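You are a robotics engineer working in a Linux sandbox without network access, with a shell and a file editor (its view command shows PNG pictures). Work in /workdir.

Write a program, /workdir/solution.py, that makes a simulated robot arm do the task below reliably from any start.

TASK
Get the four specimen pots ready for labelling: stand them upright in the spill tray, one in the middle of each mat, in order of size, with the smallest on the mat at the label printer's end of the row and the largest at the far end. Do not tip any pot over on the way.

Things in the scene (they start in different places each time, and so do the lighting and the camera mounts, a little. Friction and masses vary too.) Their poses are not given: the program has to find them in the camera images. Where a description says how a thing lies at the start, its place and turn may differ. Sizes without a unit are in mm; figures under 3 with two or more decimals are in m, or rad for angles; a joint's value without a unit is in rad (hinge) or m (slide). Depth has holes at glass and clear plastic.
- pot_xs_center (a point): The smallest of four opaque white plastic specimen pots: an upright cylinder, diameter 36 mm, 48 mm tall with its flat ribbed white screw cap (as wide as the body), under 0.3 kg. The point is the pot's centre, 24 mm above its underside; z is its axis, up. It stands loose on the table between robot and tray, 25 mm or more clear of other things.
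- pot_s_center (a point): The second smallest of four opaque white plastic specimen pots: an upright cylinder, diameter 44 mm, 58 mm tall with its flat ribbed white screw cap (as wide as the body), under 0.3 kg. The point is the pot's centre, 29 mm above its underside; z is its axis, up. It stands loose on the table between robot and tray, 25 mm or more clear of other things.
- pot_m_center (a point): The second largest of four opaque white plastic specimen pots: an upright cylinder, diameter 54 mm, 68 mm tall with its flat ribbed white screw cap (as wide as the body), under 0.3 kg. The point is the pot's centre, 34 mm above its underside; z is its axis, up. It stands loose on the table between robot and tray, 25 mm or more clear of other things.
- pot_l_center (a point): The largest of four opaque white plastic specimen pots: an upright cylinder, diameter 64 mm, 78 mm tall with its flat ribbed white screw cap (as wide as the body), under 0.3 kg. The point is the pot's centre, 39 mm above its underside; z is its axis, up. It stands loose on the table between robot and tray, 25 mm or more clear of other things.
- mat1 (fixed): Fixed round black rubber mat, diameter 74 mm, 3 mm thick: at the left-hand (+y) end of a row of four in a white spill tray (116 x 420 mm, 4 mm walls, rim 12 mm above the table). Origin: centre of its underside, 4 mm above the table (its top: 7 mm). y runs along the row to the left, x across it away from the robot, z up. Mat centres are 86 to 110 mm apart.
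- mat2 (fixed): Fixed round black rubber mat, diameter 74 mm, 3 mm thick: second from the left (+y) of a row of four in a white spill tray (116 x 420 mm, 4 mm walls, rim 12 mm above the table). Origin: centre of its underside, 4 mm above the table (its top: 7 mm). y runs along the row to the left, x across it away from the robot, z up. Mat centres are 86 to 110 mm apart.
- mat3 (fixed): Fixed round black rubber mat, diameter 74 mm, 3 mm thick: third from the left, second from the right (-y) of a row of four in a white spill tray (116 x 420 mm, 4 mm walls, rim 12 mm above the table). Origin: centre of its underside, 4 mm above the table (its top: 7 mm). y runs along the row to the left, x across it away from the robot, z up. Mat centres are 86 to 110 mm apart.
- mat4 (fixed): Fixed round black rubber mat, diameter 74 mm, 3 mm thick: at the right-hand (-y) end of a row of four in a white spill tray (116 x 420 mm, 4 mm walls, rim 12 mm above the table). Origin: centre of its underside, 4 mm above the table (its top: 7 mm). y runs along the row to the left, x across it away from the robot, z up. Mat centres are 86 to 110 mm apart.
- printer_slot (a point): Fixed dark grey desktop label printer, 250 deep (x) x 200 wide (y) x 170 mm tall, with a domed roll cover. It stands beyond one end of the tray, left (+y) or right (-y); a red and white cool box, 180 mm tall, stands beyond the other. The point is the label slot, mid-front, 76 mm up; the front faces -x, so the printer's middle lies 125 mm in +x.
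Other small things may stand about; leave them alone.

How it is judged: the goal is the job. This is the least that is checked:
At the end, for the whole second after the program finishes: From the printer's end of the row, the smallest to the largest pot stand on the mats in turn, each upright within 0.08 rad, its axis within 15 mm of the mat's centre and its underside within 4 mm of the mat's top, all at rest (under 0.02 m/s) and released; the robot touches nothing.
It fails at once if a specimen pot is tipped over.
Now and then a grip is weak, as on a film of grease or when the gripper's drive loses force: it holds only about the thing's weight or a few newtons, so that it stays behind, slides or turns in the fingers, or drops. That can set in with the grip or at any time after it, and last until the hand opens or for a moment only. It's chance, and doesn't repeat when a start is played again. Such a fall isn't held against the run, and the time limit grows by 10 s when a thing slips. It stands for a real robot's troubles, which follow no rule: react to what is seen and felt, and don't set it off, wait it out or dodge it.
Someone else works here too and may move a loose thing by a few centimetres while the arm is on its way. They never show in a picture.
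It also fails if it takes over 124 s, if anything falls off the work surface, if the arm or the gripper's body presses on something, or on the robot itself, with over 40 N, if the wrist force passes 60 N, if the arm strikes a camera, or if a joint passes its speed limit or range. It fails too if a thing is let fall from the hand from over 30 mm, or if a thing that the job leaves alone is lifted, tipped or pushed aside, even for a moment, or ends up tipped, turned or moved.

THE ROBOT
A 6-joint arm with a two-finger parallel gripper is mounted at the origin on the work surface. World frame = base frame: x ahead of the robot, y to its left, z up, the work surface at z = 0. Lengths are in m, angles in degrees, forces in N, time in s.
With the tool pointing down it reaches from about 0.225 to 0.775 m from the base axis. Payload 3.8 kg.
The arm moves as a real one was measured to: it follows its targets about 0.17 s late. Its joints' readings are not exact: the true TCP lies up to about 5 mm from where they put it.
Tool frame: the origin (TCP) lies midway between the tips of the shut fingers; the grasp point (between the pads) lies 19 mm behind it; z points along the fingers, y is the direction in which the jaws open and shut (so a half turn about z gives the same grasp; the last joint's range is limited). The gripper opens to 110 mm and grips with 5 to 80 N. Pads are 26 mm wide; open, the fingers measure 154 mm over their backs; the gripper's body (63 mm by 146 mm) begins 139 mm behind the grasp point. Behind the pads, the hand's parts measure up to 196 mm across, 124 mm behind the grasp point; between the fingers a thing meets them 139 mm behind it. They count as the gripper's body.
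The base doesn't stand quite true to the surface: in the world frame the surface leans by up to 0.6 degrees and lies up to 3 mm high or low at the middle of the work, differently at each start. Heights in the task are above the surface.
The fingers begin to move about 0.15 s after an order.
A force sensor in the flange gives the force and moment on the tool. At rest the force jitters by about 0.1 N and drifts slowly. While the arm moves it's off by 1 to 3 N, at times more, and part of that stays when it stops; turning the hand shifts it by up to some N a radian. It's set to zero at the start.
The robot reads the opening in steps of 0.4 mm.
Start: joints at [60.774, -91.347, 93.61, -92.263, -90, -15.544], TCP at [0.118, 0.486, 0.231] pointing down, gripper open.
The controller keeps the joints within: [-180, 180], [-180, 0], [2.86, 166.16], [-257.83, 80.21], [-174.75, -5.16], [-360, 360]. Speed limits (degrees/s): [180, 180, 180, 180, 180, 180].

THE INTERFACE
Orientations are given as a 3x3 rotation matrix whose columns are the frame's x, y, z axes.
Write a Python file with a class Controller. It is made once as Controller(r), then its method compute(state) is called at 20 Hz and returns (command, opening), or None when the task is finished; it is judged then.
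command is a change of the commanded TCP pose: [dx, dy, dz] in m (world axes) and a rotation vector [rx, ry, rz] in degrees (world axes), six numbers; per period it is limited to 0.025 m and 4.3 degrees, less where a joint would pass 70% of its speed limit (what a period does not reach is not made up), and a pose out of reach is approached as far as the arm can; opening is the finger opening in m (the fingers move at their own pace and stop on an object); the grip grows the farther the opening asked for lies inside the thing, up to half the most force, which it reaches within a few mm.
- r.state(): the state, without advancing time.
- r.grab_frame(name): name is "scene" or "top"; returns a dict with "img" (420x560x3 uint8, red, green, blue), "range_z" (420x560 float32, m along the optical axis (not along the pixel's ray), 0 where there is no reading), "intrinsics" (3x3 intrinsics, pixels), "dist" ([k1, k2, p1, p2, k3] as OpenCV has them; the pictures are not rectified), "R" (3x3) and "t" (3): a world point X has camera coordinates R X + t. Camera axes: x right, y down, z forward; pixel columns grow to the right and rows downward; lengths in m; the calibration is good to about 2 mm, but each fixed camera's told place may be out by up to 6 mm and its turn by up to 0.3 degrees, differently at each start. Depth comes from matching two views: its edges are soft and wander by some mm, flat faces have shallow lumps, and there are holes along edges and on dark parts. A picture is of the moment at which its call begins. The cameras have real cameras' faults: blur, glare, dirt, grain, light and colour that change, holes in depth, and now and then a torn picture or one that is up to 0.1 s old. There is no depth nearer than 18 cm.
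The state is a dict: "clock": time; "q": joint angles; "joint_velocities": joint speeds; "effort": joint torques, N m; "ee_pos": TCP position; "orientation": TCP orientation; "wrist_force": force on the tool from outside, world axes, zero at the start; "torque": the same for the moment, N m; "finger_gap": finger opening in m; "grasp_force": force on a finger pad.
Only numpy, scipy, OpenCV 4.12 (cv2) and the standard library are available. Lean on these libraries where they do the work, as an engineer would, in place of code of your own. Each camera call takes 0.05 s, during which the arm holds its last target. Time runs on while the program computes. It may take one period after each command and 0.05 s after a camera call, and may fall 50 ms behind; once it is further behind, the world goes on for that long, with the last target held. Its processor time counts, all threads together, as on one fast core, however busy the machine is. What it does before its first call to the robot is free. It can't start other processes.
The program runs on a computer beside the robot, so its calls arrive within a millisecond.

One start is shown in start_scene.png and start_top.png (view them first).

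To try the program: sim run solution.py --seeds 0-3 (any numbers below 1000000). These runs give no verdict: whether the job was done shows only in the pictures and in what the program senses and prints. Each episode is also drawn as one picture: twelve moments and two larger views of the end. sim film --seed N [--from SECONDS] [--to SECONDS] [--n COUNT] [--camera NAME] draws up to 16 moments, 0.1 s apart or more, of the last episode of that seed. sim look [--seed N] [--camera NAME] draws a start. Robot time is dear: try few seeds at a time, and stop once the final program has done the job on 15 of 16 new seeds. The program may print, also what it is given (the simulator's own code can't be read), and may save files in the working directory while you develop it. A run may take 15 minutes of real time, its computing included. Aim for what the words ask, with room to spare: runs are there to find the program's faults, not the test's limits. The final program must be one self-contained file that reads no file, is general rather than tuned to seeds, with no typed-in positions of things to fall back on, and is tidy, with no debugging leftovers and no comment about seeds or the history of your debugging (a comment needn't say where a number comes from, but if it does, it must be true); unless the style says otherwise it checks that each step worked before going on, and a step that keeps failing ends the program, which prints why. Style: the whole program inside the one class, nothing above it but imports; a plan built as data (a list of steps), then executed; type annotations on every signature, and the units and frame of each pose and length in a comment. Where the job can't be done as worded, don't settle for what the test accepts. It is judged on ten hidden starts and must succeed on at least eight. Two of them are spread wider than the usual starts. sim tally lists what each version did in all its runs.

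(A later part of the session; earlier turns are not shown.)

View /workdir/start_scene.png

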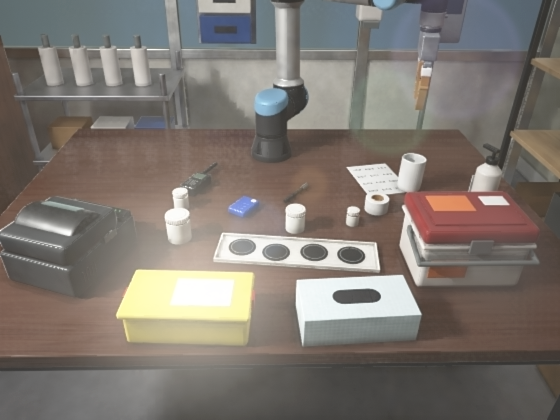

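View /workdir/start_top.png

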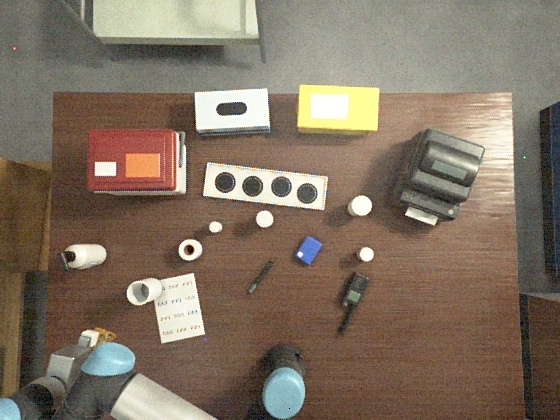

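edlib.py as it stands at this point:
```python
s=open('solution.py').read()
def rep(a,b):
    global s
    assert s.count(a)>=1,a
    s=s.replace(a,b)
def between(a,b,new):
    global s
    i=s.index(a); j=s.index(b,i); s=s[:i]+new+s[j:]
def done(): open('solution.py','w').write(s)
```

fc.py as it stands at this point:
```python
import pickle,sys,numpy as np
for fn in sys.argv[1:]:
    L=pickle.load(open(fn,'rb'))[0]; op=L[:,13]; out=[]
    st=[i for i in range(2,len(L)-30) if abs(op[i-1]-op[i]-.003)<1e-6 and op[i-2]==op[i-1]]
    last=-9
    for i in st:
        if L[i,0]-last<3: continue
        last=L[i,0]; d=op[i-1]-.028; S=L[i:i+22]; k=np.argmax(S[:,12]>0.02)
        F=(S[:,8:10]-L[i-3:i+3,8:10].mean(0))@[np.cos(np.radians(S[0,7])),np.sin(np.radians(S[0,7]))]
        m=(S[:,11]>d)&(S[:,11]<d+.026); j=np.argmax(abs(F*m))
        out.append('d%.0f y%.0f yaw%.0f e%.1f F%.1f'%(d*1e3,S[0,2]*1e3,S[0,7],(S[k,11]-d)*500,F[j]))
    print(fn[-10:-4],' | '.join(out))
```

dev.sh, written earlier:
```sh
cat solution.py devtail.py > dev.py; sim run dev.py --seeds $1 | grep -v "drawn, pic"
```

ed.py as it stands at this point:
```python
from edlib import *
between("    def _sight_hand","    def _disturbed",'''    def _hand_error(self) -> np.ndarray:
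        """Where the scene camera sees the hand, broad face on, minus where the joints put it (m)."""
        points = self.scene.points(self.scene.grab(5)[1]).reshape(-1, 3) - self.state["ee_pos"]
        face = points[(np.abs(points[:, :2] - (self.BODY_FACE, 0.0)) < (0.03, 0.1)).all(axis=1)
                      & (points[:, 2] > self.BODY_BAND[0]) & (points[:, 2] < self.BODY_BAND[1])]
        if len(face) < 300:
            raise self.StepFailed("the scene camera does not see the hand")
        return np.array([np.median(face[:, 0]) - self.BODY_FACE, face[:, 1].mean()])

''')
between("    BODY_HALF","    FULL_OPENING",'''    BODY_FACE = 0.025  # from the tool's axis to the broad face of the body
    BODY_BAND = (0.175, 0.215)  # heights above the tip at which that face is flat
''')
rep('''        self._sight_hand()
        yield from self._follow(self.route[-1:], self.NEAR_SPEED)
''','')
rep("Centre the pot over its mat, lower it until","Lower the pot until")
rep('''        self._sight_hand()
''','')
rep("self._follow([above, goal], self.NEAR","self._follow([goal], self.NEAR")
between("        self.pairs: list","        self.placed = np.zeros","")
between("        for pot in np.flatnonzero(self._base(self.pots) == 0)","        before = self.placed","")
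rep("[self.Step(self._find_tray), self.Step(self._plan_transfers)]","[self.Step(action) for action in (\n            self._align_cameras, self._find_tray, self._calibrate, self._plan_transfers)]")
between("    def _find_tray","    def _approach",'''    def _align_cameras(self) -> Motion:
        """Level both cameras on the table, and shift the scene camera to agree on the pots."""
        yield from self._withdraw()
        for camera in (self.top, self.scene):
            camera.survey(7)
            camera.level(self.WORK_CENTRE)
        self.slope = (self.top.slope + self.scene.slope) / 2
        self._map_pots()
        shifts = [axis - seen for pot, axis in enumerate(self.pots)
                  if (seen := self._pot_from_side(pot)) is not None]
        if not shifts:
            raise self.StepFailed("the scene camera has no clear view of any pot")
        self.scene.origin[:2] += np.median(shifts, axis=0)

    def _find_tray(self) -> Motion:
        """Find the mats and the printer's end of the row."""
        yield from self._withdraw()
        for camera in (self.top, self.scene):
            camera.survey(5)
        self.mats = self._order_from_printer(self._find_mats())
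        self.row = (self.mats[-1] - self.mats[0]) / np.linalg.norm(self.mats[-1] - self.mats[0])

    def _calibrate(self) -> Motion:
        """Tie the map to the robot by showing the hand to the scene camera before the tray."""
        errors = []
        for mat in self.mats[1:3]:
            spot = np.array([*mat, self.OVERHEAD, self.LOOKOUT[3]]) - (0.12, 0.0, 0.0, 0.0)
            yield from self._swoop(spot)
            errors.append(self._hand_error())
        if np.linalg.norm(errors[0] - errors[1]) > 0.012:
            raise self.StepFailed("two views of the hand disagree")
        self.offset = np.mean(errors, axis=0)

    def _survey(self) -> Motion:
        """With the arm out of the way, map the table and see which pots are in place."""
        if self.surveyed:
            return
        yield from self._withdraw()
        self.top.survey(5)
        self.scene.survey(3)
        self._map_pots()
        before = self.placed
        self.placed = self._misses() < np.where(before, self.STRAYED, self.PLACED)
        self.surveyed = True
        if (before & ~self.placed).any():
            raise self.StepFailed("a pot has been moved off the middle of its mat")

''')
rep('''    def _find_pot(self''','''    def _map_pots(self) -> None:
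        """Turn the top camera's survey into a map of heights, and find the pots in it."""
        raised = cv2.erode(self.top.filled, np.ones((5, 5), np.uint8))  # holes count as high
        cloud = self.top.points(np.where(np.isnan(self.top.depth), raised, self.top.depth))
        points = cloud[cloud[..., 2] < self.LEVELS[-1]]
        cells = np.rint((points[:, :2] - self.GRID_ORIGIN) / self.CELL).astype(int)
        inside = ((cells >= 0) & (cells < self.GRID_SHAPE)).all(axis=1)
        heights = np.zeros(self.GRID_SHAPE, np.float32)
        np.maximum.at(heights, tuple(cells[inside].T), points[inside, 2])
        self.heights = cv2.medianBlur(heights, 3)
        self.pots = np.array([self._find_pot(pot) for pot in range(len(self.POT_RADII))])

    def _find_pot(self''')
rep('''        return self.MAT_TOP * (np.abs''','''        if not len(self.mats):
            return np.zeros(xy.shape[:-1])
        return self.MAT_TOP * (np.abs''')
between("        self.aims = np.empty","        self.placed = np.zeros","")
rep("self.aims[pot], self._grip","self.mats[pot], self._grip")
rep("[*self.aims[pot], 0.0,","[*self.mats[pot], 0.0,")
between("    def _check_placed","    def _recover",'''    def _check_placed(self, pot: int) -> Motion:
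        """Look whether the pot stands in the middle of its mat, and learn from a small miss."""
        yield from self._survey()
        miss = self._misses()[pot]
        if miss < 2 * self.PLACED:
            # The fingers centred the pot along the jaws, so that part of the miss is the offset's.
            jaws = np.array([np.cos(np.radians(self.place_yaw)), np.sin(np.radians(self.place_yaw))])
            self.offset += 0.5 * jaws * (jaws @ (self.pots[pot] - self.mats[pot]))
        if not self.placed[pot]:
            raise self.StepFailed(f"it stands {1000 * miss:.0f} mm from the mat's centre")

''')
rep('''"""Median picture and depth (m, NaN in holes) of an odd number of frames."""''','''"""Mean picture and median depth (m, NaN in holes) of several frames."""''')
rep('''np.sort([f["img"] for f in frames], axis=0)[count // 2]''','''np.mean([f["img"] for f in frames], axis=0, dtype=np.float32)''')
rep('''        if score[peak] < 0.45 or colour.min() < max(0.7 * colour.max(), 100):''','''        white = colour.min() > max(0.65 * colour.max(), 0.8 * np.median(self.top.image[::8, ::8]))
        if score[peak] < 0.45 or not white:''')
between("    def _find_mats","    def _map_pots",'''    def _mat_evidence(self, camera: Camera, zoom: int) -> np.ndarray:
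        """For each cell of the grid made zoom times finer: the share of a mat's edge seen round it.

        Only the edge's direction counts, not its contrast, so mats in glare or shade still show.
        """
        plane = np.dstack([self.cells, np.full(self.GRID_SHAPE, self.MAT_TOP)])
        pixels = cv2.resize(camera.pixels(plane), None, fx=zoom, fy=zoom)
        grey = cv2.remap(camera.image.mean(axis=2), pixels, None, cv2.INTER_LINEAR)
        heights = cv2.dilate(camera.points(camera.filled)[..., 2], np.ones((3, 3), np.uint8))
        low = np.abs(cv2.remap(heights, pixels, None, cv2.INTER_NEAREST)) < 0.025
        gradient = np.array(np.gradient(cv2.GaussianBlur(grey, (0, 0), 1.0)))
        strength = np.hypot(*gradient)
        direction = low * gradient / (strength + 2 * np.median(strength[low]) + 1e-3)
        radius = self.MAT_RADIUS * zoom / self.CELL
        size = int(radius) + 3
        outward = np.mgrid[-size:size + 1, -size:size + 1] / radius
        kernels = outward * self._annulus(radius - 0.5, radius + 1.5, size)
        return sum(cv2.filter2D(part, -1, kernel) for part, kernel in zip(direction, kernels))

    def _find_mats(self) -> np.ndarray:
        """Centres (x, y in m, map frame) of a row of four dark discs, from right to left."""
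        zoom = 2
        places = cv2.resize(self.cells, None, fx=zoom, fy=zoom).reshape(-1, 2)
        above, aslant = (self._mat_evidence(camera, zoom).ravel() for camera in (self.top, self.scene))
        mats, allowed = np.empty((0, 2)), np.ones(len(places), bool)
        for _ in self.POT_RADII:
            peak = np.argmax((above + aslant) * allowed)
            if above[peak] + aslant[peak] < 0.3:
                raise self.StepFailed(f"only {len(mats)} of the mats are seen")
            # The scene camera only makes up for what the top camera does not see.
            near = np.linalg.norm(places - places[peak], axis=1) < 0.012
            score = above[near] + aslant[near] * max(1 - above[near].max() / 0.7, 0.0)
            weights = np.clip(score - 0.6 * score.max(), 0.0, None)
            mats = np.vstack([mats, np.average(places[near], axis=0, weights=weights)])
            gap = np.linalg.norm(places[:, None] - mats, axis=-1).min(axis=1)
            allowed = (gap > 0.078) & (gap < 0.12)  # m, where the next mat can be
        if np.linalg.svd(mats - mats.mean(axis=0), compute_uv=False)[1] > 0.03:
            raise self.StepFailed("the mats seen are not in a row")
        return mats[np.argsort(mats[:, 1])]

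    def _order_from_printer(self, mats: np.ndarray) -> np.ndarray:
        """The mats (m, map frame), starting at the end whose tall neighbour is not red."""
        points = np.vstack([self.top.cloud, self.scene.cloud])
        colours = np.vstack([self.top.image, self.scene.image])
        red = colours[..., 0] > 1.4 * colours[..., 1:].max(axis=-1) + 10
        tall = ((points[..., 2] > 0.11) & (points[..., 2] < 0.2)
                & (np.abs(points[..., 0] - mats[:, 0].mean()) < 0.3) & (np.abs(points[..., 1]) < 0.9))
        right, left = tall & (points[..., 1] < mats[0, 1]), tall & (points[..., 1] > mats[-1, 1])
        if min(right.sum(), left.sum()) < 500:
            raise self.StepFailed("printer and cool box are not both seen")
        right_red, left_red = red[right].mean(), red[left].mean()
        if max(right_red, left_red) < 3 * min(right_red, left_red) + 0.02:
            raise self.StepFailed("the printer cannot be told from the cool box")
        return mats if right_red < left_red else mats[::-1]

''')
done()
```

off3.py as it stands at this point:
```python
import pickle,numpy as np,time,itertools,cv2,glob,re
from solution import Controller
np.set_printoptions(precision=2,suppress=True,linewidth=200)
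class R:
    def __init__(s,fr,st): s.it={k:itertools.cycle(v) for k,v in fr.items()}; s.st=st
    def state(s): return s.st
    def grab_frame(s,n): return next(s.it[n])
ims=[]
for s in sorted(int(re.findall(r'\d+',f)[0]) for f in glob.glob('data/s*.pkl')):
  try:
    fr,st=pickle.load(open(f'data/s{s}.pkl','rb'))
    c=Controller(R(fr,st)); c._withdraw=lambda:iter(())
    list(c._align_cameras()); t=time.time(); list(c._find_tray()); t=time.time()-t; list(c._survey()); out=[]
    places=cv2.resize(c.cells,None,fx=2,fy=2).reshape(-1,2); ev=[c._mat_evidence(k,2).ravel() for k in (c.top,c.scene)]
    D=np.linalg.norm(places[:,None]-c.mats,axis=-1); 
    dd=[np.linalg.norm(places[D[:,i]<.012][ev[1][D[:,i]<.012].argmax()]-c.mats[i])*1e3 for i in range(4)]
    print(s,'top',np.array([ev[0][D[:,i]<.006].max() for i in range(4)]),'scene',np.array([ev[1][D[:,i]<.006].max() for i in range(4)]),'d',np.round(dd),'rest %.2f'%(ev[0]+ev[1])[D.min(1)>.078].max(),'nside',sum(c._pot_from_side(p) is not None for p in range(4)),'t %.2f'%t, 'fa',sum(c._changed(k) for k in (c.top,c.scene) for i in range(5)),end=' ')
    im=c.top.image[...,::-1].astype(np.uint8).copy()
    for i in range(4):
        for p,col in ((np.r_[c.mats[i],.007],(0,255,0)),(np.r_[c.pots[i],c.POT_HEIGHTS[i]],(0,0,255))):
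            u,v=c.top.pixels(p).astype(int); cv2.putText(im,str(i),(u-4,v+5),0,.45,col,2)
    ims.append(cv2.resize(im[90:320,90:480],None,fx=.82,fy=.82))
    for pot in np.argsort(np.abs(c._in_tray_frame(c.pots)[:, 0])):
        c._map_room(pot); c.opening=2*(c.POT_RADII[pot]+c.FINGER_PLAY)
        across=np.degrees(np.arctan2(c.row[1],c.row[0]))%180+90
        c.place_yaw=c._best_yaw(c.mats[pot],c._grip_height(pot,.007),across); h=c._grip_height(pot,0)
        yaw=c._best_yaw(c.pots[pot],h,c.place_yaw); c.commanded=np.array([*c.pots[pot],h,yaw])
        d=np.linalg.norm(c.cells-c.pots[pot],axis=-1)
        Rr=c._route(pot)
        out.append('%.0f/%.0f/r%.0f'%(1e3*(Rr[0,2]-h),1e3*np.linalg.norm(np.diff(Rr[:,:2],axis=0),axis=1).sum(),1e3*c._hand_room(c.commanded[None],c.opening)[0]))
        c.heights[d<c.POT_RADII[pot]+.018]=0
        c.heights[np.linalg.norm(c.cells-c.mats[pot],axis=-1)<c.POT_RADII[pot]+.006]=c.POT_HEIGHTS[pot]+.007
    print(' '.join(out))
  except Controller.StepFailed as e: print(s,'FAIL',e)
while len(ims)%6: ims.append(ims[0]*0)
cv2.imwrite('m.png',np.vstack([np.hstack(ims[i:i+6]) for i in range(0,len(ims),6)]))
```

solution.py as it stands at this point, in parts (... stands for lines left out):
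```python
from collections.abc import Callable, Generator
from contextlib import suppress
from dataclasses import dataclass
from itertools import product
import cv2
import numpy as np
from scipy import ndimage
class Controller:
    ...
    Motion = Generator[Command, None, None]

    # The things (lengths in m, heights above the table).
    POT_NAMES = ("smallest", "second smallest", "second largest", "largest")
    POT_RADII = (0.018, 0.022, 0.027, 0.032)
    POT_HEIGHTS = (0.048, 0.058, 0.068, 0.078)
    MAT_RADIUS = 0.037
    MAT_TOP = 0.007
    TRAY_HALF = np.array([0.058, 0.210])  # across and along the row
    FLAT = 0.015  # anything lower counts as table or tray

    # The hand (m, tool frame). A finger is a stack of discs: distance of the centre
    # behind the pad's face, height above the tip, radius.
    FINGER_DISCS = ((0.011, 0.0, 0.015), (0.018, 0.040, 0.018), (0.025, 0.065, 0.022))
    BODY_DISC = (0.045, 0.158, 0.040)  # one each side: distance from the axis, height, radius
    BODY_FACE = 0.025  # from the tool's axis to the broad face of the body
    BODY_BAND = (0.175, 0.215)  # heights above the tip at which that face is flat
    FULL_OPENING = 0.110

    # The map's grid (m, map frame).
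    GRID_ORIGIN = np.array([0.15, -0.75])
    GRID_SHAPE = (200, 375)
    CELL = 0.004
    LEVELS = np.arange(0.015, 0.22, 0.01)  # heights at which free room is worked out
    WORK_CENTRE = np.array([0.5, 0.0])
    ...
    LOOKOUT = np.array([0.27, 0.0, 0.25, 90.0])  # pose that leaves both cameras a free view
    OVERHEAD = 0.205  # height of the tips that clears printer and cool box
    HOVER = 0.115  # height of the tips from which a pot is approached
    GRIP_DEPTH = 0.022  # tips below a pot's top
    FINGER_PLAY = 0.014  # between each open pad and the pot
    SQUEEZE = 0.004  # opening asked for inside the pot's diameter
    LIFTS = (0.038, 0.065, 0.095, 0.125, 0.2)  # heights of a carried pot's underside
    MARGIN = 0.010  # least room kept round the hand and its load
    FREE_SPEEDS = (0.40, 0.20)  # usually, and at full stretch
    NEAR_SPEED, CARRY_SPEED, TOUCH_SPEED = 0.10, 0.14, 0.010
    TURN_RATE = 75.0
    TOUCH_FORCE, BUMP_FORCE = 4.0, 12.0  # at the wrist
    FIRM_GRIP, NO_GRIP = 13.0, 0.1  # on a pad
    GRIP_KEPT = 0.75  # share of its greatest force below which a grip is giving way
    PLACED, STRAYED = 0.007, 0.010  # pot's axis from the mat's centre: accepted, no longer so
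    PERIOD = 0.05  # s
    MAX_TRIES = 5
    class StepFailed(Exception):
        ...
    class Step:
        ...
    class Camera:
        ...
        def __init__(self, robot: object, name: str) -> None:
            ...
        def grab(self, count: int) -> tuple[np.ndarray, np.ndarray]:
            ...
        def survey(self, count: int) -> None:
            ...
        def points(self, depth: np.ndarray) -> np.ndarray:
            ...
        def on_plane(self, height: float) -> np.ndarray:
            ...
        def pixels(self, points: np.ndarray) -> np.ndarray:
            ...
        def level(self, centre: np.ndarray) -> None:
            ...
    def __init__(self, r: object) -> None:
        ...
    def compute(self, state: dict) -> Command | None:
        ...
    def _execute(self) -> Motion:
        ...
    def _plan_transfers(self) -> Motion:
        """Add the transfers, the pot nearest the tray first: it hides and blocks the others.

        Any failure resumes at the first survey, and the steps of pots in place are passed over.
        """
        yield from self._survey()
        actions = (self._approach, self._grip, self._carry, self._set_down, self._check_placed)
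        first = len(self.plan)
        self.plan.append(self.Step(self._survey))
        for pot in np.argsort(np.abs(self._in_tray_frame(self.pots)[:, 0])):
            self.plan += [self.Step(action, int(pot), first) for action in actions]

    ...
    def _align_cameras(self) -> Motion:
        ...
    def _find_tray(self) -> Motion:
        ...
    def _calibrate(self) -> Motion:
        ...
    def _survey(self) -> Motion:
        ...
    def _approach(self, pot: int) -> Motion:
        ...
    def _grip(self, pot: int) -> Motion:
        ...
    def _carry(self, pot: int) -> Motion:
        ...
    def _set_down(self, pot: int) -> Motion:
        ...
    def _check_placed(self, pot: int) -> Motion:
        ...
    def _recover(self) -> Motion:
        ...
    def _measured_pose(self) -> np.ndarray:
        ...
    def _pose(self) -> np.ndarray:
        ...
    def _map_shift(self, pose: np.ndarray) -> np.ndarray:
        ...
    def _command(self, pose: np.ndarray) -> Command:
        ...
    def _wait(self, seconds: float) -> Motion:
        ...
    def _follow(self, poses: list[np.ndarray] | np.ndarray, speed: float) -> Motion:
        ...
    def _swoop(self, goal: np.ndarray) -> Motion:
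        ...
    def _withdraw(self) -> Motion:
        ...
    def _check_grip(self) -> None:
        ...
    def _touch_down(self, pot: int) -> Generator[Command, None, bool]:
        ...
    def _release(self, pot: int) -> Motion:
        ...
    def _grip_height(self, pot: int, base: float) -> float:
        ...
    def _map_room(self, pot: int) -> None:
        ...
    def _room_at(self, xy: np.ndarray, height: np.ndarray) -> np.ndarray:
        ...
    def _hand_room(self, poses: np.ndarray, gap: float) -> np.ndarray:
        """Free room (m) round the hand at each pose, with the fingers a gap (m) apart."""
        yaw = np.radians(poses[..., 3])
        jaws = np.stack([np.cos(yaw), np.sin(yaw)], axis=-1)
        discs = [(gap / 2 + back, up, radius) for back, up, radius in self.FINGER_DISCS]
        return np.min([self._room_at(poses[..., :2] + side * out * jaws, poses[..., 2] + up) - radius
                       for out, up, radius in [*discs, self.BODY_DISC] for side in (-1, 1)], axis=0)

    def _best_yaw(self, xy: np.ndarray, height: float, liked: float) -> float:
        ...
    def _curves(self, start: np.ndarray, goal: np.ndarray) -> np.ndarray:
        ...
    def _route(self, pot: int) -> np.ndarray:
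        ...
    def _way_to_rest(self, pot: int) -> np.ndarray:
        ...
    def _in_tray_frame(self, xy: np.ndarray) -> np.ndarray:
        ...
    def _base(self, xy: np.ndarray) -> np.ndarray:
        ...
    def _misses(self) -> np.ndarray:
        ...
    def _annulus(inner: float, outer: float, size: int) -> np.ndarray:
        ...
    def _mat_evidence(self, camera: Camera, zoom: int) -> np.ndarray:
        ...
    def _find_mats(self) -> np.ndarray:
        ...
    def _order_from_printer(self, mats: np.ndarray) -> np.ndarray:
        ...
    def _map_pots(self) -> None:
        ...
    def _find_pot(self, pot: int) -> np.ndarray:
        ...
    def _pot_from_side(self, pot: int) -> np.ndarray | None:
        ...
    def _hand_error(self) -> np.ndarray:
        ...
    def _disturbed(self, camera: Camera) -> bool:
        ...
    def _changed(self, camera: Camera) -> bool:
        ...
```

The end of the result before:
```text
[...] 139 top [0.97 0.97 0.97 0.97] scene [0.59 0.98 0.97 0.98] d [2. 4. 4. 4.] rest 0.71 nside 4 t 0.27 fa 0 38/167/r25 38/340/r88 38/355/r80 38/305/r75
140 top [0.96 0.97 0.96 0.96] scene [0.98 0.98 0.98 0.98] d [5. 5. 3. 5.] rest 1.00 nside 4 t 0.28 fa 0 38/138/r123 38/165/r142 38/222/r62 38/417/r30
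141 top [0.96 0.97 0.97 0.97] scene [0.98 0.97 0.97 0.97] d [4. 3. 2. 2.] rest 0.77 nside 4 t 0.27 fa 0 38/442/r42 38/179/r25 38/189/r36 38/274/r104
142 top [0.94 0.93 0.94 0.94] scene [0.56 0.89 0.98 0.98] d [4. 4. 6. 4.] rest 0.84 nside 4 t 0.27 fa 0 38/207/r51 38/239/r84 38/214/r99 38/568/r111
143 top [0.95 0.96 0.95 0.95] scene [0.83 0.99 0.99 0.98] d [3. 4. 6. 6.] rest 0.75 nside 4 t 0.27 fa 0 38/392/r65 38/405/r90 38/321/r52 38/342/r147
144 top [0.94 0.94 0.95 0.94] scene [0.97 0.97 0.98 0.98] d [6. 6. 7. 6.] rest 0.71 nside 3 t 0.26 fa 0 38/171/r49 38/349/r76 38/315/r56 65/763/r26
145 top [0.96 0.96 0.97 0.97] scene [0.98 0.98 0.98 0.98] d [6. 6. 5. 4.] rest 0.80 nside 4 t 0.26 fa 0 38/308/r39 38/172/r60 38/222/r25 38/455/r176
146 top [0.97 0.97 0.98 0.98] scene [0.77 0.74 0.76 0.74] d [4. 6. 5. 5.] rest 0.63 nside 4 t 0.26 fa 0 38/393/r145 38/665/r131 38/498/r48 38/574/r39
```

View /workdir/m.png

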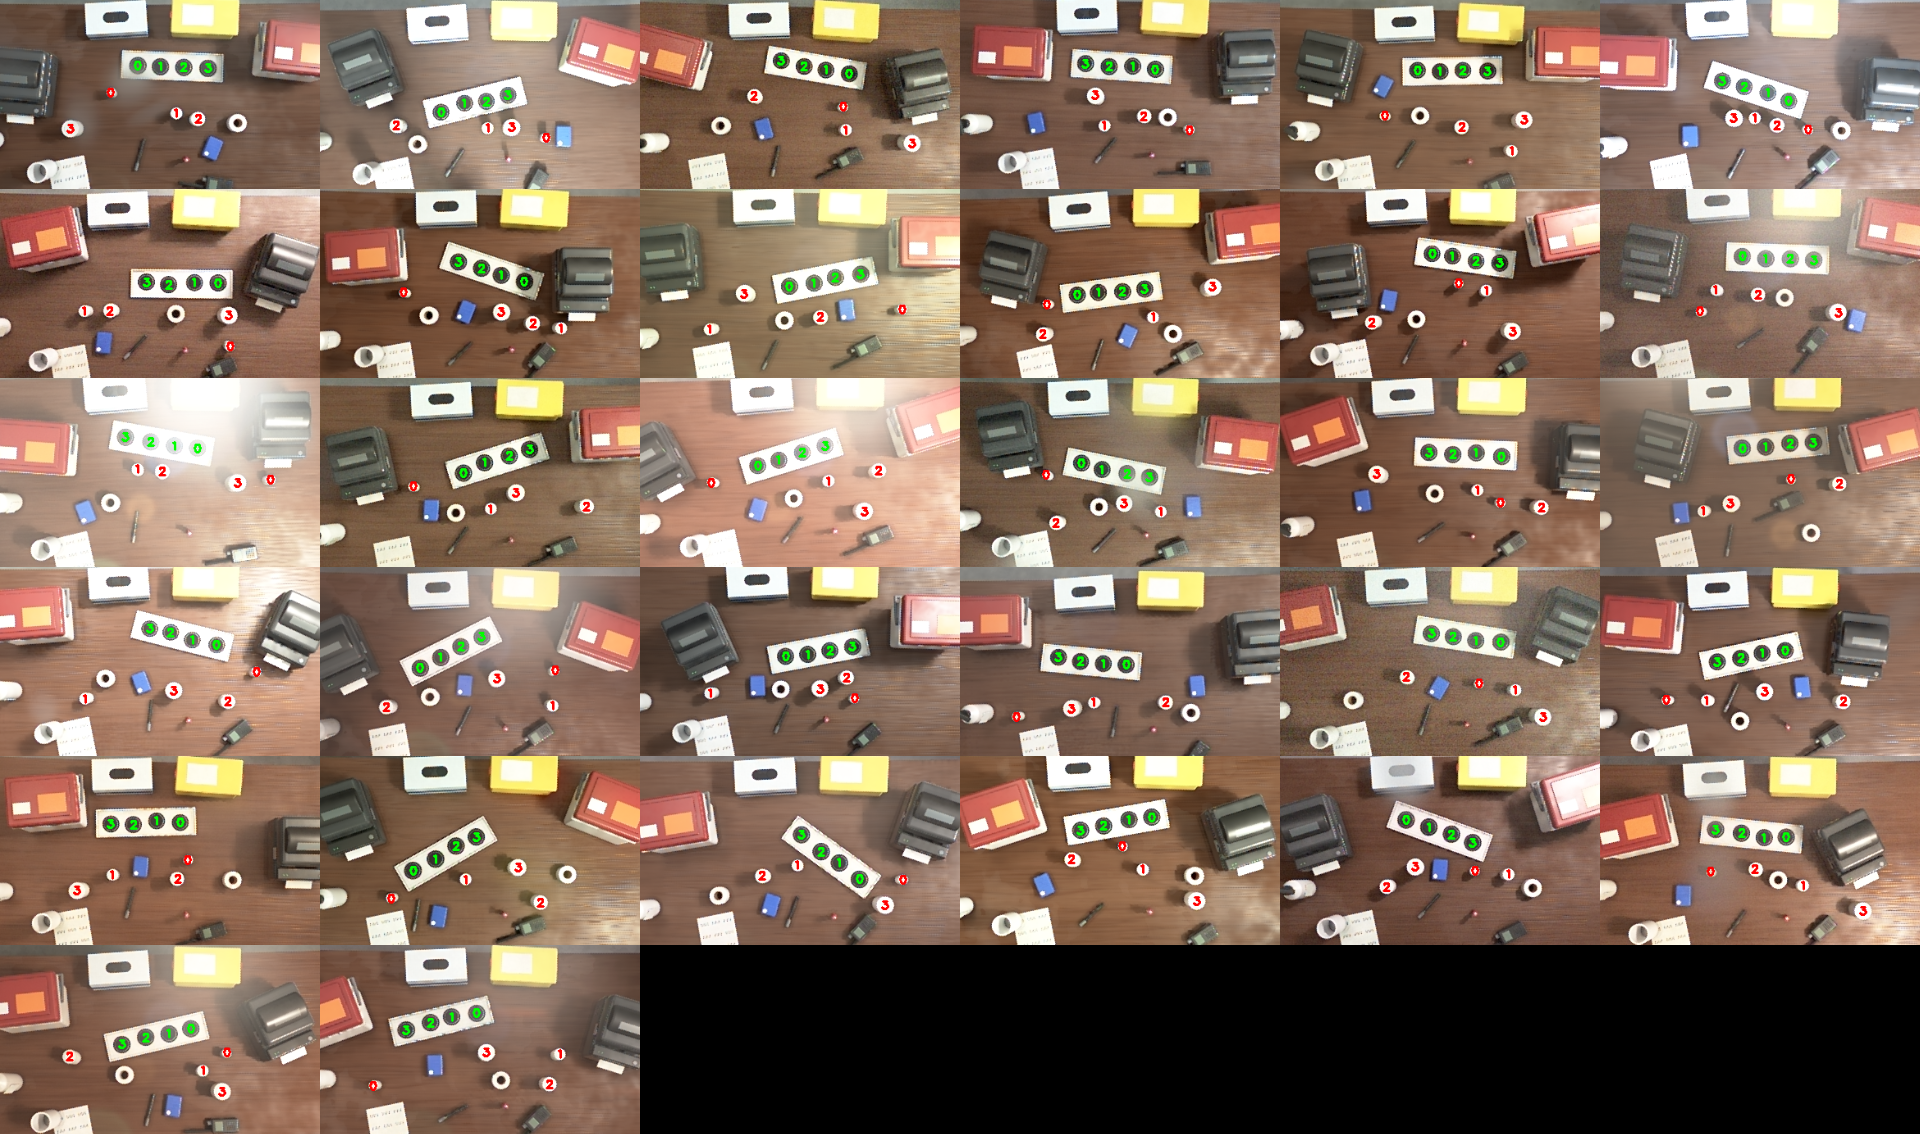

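```bash
cd /workdir; cat > ed.py <<'E'
from edlib import *
between('''        if np.linalg.svd(mats''','''        return mats[np.argsort''','''            if len(mats) > 1:
                normal = np.linalg.svd(mats - mats.mean(axis=0))[2][1]
                allowed &= np.abs((places - mats.mean(axis=0)) @ normal) < 0.04
''')
done()
E
python3 ed.py; cat > off4.py <<'E'
exec(open('off3.py').read().split('ims=[]')[0])
A=[]
for s in (11,116,0,1,3,5,6,115,124,133,144,145):
    fr,st=pickle.load(open(f'data/s{s}.pkl','rb'))
    c=Controller(R(fr,st)); c._withdraw=lambda:iter(())
    list(c._align_cameras()); list(c._find_tray()); list(c._survey())
    places=cv2.resize(c.cells,None,fx=2,fy=2).reshape(-1,2); ev=[c._mat_evidence(k,2).ravel() for k in (c.top,c.scene)]
    D=np.linalg.norm(places[:,None]-c.mats,axis=-1); d=[]
    for i in range(4):
        m=D[:,i]<.012; e=ev[1][m]; d.append(np.average(places[m],0,np.clip(e-.6*e.max(),0,None))-c.mats[i])
    beyond=[(ev[0]+ev[1])[np.linalg.norm(places-(c.mats[j]+k*.1*c.row),axis=1)<.04].max() for j,k in((0,-1),(3,1))]
    print(s,(np.array(d)*1e3).round(1).tolist(),np.array([[e[D[:,i]<.006].max() for i in range(4)] for e in ev]).ravel(),np.round(beyond,2))
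    if s==11: A+= [np.clip(e.reshape(400,750)*255,0,255).astype(np.uint8)[::-1,::-1] for e in ev]; print(c.mats)
    if s==116: A+=[cv2.resize(np.clip(c.heights*2500,0,255).astype(np.uint8)[::-1,::-1],None,fx=2,fy=2)]*2
cv2.imwrite('m.png',np.vstack([np.hstack(A[:2]),np.hstack(A[2:])]))
E
python3 off4.py
```

View /workdir/m.png

```text
11 [[5.7, 0.5], [5.3, 0.6], [1.5, 1.1], [1.8, 0.0]] [0.82 0.61 0.25 0.17 0.99 0.99 0.74 0.43] [0.19 0.18]
[[ 0.66  0.14]
 [ 0.67  0.05]
 [ 0.69 -0.05]
 [ 0.7  -0.14]]
116 [[3.7, 1.5], [4.1, 1.4], [4.3, 1.2], [3.6, 1.2]] [0.72 0.71 0.81 0.88 0.97 0.86 0.98 0.66] [0.33 0.38]
0 [[5.7, 0.3], [6.3, -0.2], [5.7, -0.6], [5.6, -1.2]] [0.95 0.97 0.97 0.97 0.96 0.96 0.63 0.62] [0.44 0.59]
1 [[5.9, -1.2], [4.4, -0.5], [5.9, 0.3], [5.6, 0.9]] [0.94 0.94 0.93 0.94 0.93 0.97 0.9  0.93] [0.49 0.4 ]
3 [[4.6, 1.6], [3.9, 1.3], [5.1, 0.3], [4.0, -0.3]] [0.97 0.96 0.97 0.97 0.88 0.97 0.99 0.89] [0.56 0.33]
5 [[4.4, 0.6], [3.4, 1.0], [3.7, 1.3], [3.2, 1.9]] [0.9  0.9  0.91 0.92 0.93 0.93 0.94 0.94] [0.49 0.43]
6 [[4.1, 1.8], [4.1, 1.1], [4.4, 0.9], [4.0, 0.5]] [0.93 0.92 0.93 0.93 0.98 0.98 0.98 0.98] [0.54 0.46]
115 [[5.8, -0.1], [6.2, -0.3], [6.2, -0.3], [6.4, -0.2]] [0.89 0.88 0.85 0.87 0.99 0.99 0.99 0.98] [0.44 0.62]
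124 [[5.5, -0.9], [4.9, -0.5], [5.4, -0.6], [4.7, -0.9]] [0.96 0.96 0.97 0.97 0.97 0.98 0.98 0.99] [0.33 0.57]
133 [[6.1, 0.6], [6.2, 0.7], [5.8, 0.9], [4.9, 1.6]] [0.97 0.97 0.97 0.97 0.96 0.97 0.97 0.97] [0.62 0.52]
144 [[5.0, -0.1], [6.1, -0.3], [6.1, -1.0], [6.3, -1.4]] [0.94 0.94 0.95 0.94 0.97 0.97 0.98 0.98] [0.53 0.45]
145 [[5.6, -0.4], [5.4, -0.4], [4.8, -1.0], [5.4, -0.7]] [0.96 0.96 0.97 0.97 0.98 0.98 0.98 0.98] [0.33 0.35]
```

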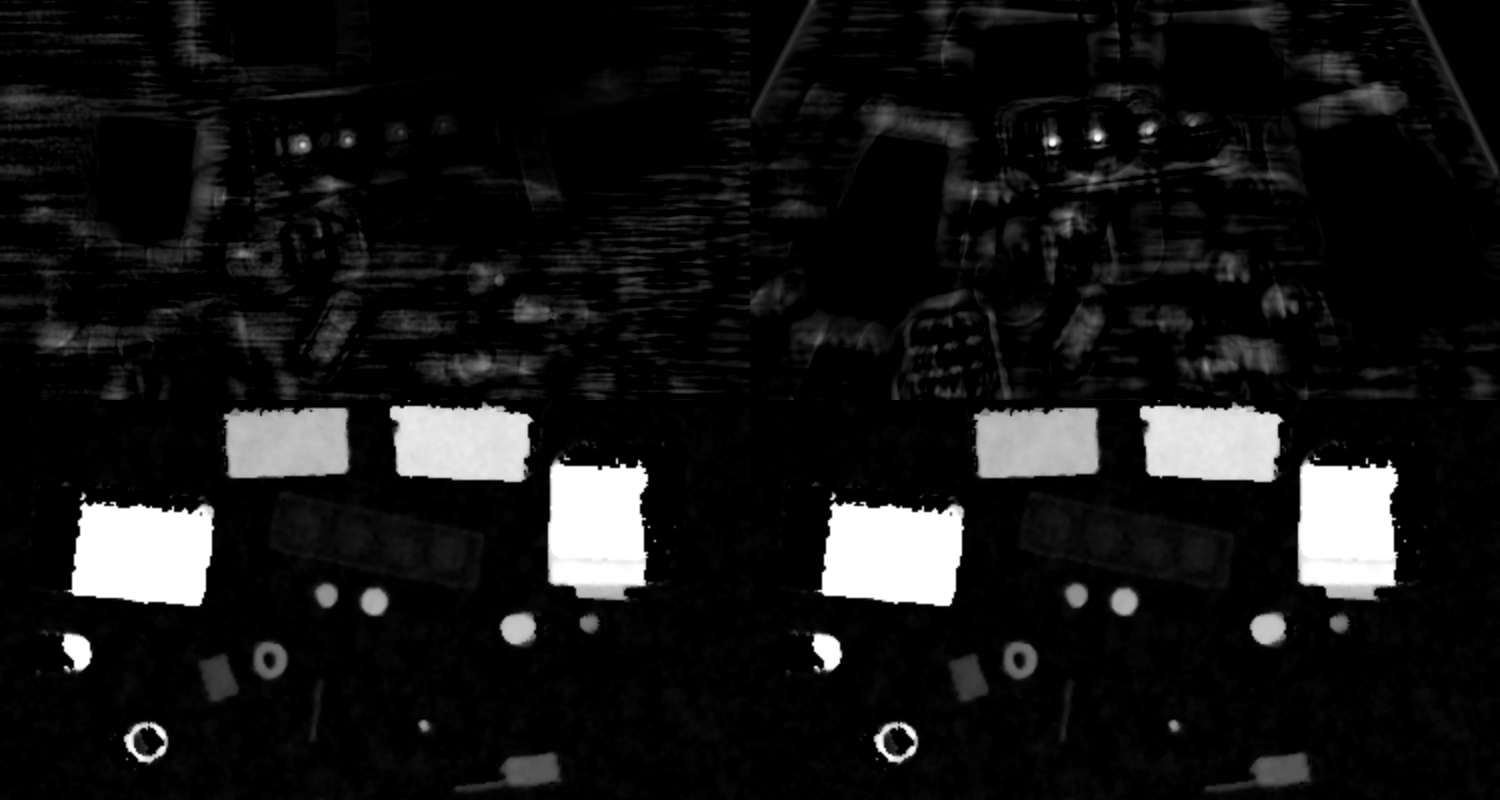

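```bash
cd /workdir; cat > ed.py <<'E'
from edlib import *
rep("np.full(self.GRID_SHAPE, self.MAT_TOP)","np.full(self.GRID_SHAPE, self.MAT_FOOT)")
rep("    MAT_TOP = 0.007\n","    MAT_FOOT, MAT_TOP = 0.004, 0.007\n")
rep("np.argsort(np.abs(self._in_tray_frame(self.pots)[:, 0])):","np.argsort(np.linalg.norm(self.pots[:, None] - self.mats, axis=-1).min(axis=1)):")
rep("    BODY_DISC = (0.045, 0.158, 0.040)  # one each side: distance from the axis, height, radius\n","    BODY_DISCS = ((0.0, 0.158, 0.036), (0.045, 0.158, 0.042))  # the same, from the tool's axis\n")
rep("[*discs, self.BODY_DISC]","[*discs, *self.BODY_DISCS]")
done()
E
python3 ed.py; sed -i 's/np.argsort(np.abs(c._in_tray_frame(c.pots)\[:, 0\]))/np.argsort(np.linalg.norm(c.pots[:,None]-c.mats,axis=-1).min(axis=1))/' off3.py; python3 off3.py | awk '{printf "%s: %s %s %s %s\n",$1,$(NF-3),$(NF-2),$(NF-1),$NF}' | grep -E " (65|95|125|200)/|FAIL|^11:"; rm data/r_*; time bash dev.sh 11,116,106,141,20-23 | grep -v "mats \["; python3 fc.py data/r_*.pkl
```

```text
11: 38/248/r171 38/379/r25 38/476/r60 38/548/r41
144: 38/170/r49 38/349/r76 38/315/r56 65/763/r26
seed 11: ran (67.07 s, 0.62 s of it while the program computed)
  peaks (forces smoothed over 0.04 s; joint_speed as a share of its limit): {'wrist_N': 11.76, 'joint_speed': 0.6}
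  printed:
        hand [-6.  1.]
        hand [-5.9  2.8]
      12.6 route pot 3 lift 38 len 247 yaw 188>188 gap 60.9 f 40.1
      res [-0.9  0.3]
      25.4 route pot 2 lift 38 len 379 yaw 158>188 gap 50.9 f 38.7
      res [-1.1  3.9]
      39.8 route pot 0 lift 38 len 477 yaw 188>188 gap 32.9 f 34.8
      res [-1.  -0.3]
      55.0 route pot 1 lift 38 len 536 yaw 188>188 gap 41.0 f 36.5
      res [0.4 0.5]
    Done; pots stand [1.7 0.6 3.8 1.6] mm from their mats' centres
    data/r_1799215134672223006
seed 116: ran (63.01 s, 0.66 s of it while the program computed)
  peaks (forces smoothed over 0.04 s; joint_speed as a share of its limit): {'wrist_N': 10.6, 'joint_speed': 0.52}
  printed:
        hand [-6.4  6.9]
        hand [-6.8  7. ]
      12.4 route pot 2 lift 38 len 151 yaw 170>170 gap 50.9 f 40.0
      res [-128.6  -41.1]
    19.5 s: check placed (second largest pot) failed: the smallest pot is not seen standing upright
      24.9 route pot 1 lift 38 len 205 yaw 170>170 gap 41.0 f 40.0
      res [1.  2.1]
      37.2 route pot 3 lift 38 len 537 yaw 170>170 gap 61.3 f 40.0
      res [-0.8 -3.1]
      52.6 route pot 0 lift 38 len 344 yaw 95>170 gap 32.9 f 39.1
      res [-0.  -1.6]
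    Done; pots stand [1.6 2.6 0.8 3.4] mm from their mats' centres
    data/r_1799215134548781388
seed 106: ran (73.75 s, 0.75 s of it while the program computed)
  peaks (forces smoothed over 0.04 s; joint_speed as a share of its limit): {'wrist_N': 17.23, 'joint_speed': 0.52}
  printed:
        hand [-1.7 -5.7]
        hand [-1.3 -4. ]
      12.3 route pot 1 lift 38 len 300 yaw 183>183 gap 41.0 f 39.5
      res [ 0.9 -0.4]
      25.9 route pot 0 lift 38 len 126 yaw 178>183 gap 32.9 f 37.1
      res [-0.6  0.5]
      37.9 route pot 2 lift 38 len 413 yaw 183>183 gap 50.9 f 40.0
    38.9 s: carry (second largest pot) failed: the grip fell to 22 N
      49.6 route pot 2 lift 38 len 388 yaw 183>183 gap 50.6 f 23.7
      res [-0.1  1.5]
      64.0 route pot 3 lift 38 len 263 yaw 203>183 gap 60.5 f 24.9
      res [0.9 0.8]
    Done; pots stand [1.  1.  1.4 1.2] mm from their mats' centres
    data/r_1799215134634350219
seed 141: ran (63.57 s, 0.67 s of it while the program computed)
  peaks (forces smoothed over 0.04 s; joint_speed as a share of its limit): {'wrist_N': 16.96, 'joint_speed': 0.6}; upsets: ['pot_xs was moved 33 mm at 20.3 s']
  printed:
        hand [-3.  -3.5]
        hand [-4.9 -2.1]
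      11.7 route pot 1 lift 38 len 188 yaw 142>142 gap 41.0 f 40.0
      res [-0.9 -0.5]
    20.8 s: approach (largest pot) failed: something has been moved
      27.1 route pot 3 lift 38 len 559 yaw 142>142 gap 61.3 f 40.0
      res [-1.3 -0.5]
      42.5 route pot 0 lift 38 len 196 yaw 82>142 gap 32.9 f 40.0
      res [ 0.1 -0.4]
      54.0 route pot 2 lift 38 len 274 yaw 142>142 gap 50.9 f 40.0
      res [-0.5  0.9]
    Done; pots stand [0.8 1.2 1.1 1.6] mm from their mats' centres
    data/r_1799215134611717593
seed 20: ran (80.79 s, 0.64 s of it while the program computed)
  peaks (forces smoothed over 0.04 s; joint_speed as a share of its limit): {'wrist_N': 13.68, 'joint_speed': 0.52}; upsets: ['pot_xs was moved 26 mm at 45.9 s']
  printed:
        hand [-3.5 -4.2]
        hand [-4.2 -3.2]
      12.6 route pot 1 lift 38 len 241 yaw 190>190 gap 41.0 f 40.0
    12.6 s: carry (second smallest pot) failed: the grip fell to 21 N
      22.1 route pot 1 lift 38 len 240 yaw 190>190 gap 40.6 f 23.7
      res [1.9 0.8]
      35.4 route pot 2 lift 38 len 376 yaw 190>190 gap 50.6 f 25.5
      res [0.9 2.6]
    47.2 s: approach (smallest pot) failed: something has been moved
      54.8 route pot 0 lift 38 len 470 yaw 190>190 gap 32.6 f 21.2
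      res [-1.1  1.1]
      70.3 route pot 3 lift 38 len 339 yaw 240>190 gap 60.5 f 25.2
      res [0.3 3.9]
    Done; pots stand [2.3 1.7 2.  3.9] mm from their mats' centres
    data/r_1799215229197170566
seed 21: ran (66.09 s, 0.64 s of it while the program computed)
  peaks (forces smoothed over 0.04 s; joint_speed as a share of its limit): {'wrist_N': 11.06, 'joint_speed': 0.57}
  printed:
        hand [3.  6.2]
        hand [2.6 7.1]
      12.7 route pot 1 lift 38 len 139 yaw 170>170 gap 41.0 f 40.0
      res [-1.1  0.1]
      24.6 route pot 2 lift 38 len 141 yaw 170>170 gap 50.9 f 40.0
      res [-1.6  1.5]
      36.6 route pot 0 lift 38 len 505 yaw 160>170 gap 32.9 f 40.0
      res [-0.6 -2.3]
      51.7 route pot 3 lift 38 len 841 yaw 170>170 gap 61.3 f 40.0
      res [2.9 5.2]
    Done; pots stand [2.1 1.7 2.1 6. ] mm from their mats' centres
    data/r_1799215231587259125
seed 22: ran (66.11 s, 0.61 s of it while the program computed)
  peaks (forces smoothed over 0.04 s; joint_speed as a share of its limit): {'wrist_N': 12.43, 'joint_speed': 0.52}
  printed:
        hand [-1.3 -4. ]
        hand [-1.7 -2.2]
      12.4 route pot 2 lift 38 len 159 yaw 199>199 gap 50.9 f 40.0
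      res [-0.   0.8]
    25.0 s: poor grip, 2 N at 35 mm
      26.5 route pot 0 lift 38 len 144 yaw 199>199 gap 32.6 f 19.5
      res [-1.7 -0.7]
      38.9 route pot 3 lift 38 len 521 yaw 184>199 gap 60.5 f 23.2
      res [2.  0.6]
      54.5 route pot 1 lift 38 len 431 yaw 199>199 gap 40.6 f 21.0
      res [-1.4  0.2]
    Done; pots stand [2.7 1.4 1.3 2. ] mm from their mats' centres
    data/r_1799215233377495816
seed 23: ran (69.27 s, 0.57 s of it while the program computed)
  peaks (forces smoothed over 0.04 s; joint_speed as a share of its limit): {'wrist_N': 12.92, 'joint_speed': 0.53}; upsets: ['pot_xs was moved 27 mm at 5.7 s']
  printed:
        hand [-1.6 -2.7]
        hand [-2.1 -4. ]
    12.8 s: poor grip, 1 N at 36 mm
      14.3 route pot 0 lift 38 len 462 yaw 187>187 gap 32.6 f 22.7
      res [1.5 0.6]
      29.8 route pot 1 lift 38 len 228 yaw 217>187 gap 40.6 f 24.6
      res [-0.3 -0.3]
      42.2 route pot 3 lift 38 len 516 yaw 187>187 gap 60.5 f 28.5
      res [-0.4 -1.7]
      57.6 route pot 2 lift 38 len 478 yaw 187>187 gap 50.6 f 26.7
      res [ 1.4 -1. ]
    Done; pots stand [1.  0.9 1.7 2.4] mm from their mats' centres
    data/r_1799215241430026445
8 run
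781388 d54 y-7 yaw170 e-0.2 F0.4 | d44 y88 yaw170 e1.4 F0.3 | d64 y-296 yaw170 e1.3 F-0.4 | d36 y-438 yaw95 e-0.2 F-0.4
717593 d44 y39 yaw142 e-0.2 F0.3 | d64 y-297 yaw142 e-0.2 F-0.4 | d36 y-397 yaw82 e-0.2 F0.4 | d54 y178 yaw142 e1.3 F0.3
350219 d44 y-115 yaw183 e1.4 F-0.4 | d36 y314 yaw178 e1.3 F-0.3 | d54 y326 yaw183 e-0.2 F0.4 | d54 y326 yaw183 e-0.2 F0.3 | d64 y-353 yaw203 e2.9 F0.5
223006 d64 y-2 yaw188 e1.3 F-0.4 | d54 y234 yaw158 e-0.2 F0.5 | d36 y-247 yaw188 e-0.2 F0.4 | d44 y-346 yaw188 e2.9 F0.7
170566 d44 y156 yaw190 e-0.2 F-0.4 | d44 y155 yaw190 e-0.2 F-0.3 | d54 y243 yaw190 e1.3 F0.2 | d36 y-211 yaw190 e-0.2 F-0.6 | d64 y-387 yaw240 e2.9 F-0.4
259125 d44 y-15 yaw170 e-0.2 F0.2 | d54 y-132 yaw170 e-0.2 F0.4 | d36 y-278 yaw160 e2.9 F0.4 | d64 y409 yaw170 e-0.2 F-0.2
495816 d54 y-75 yaw199 e-0.2 F-0.4 | d36 y139 yaw199 e-0.2 F0.3 | d64 y379 yaw184 e1.3 F0.4 | d44 y-244 yaw199 e-0.2 F0.5
026445 d36 y200 yaw187 e1.3 F-0.4 | d44 y-257 yaw217 e-0.2 F0.4 | d64 y-265 yaw187 e-0.2 F-0.3 | d54 y326 yaw187 e-0.2 F0.3

real	3m35.930s
user	0m0.035s
sys	0m0.006s
```

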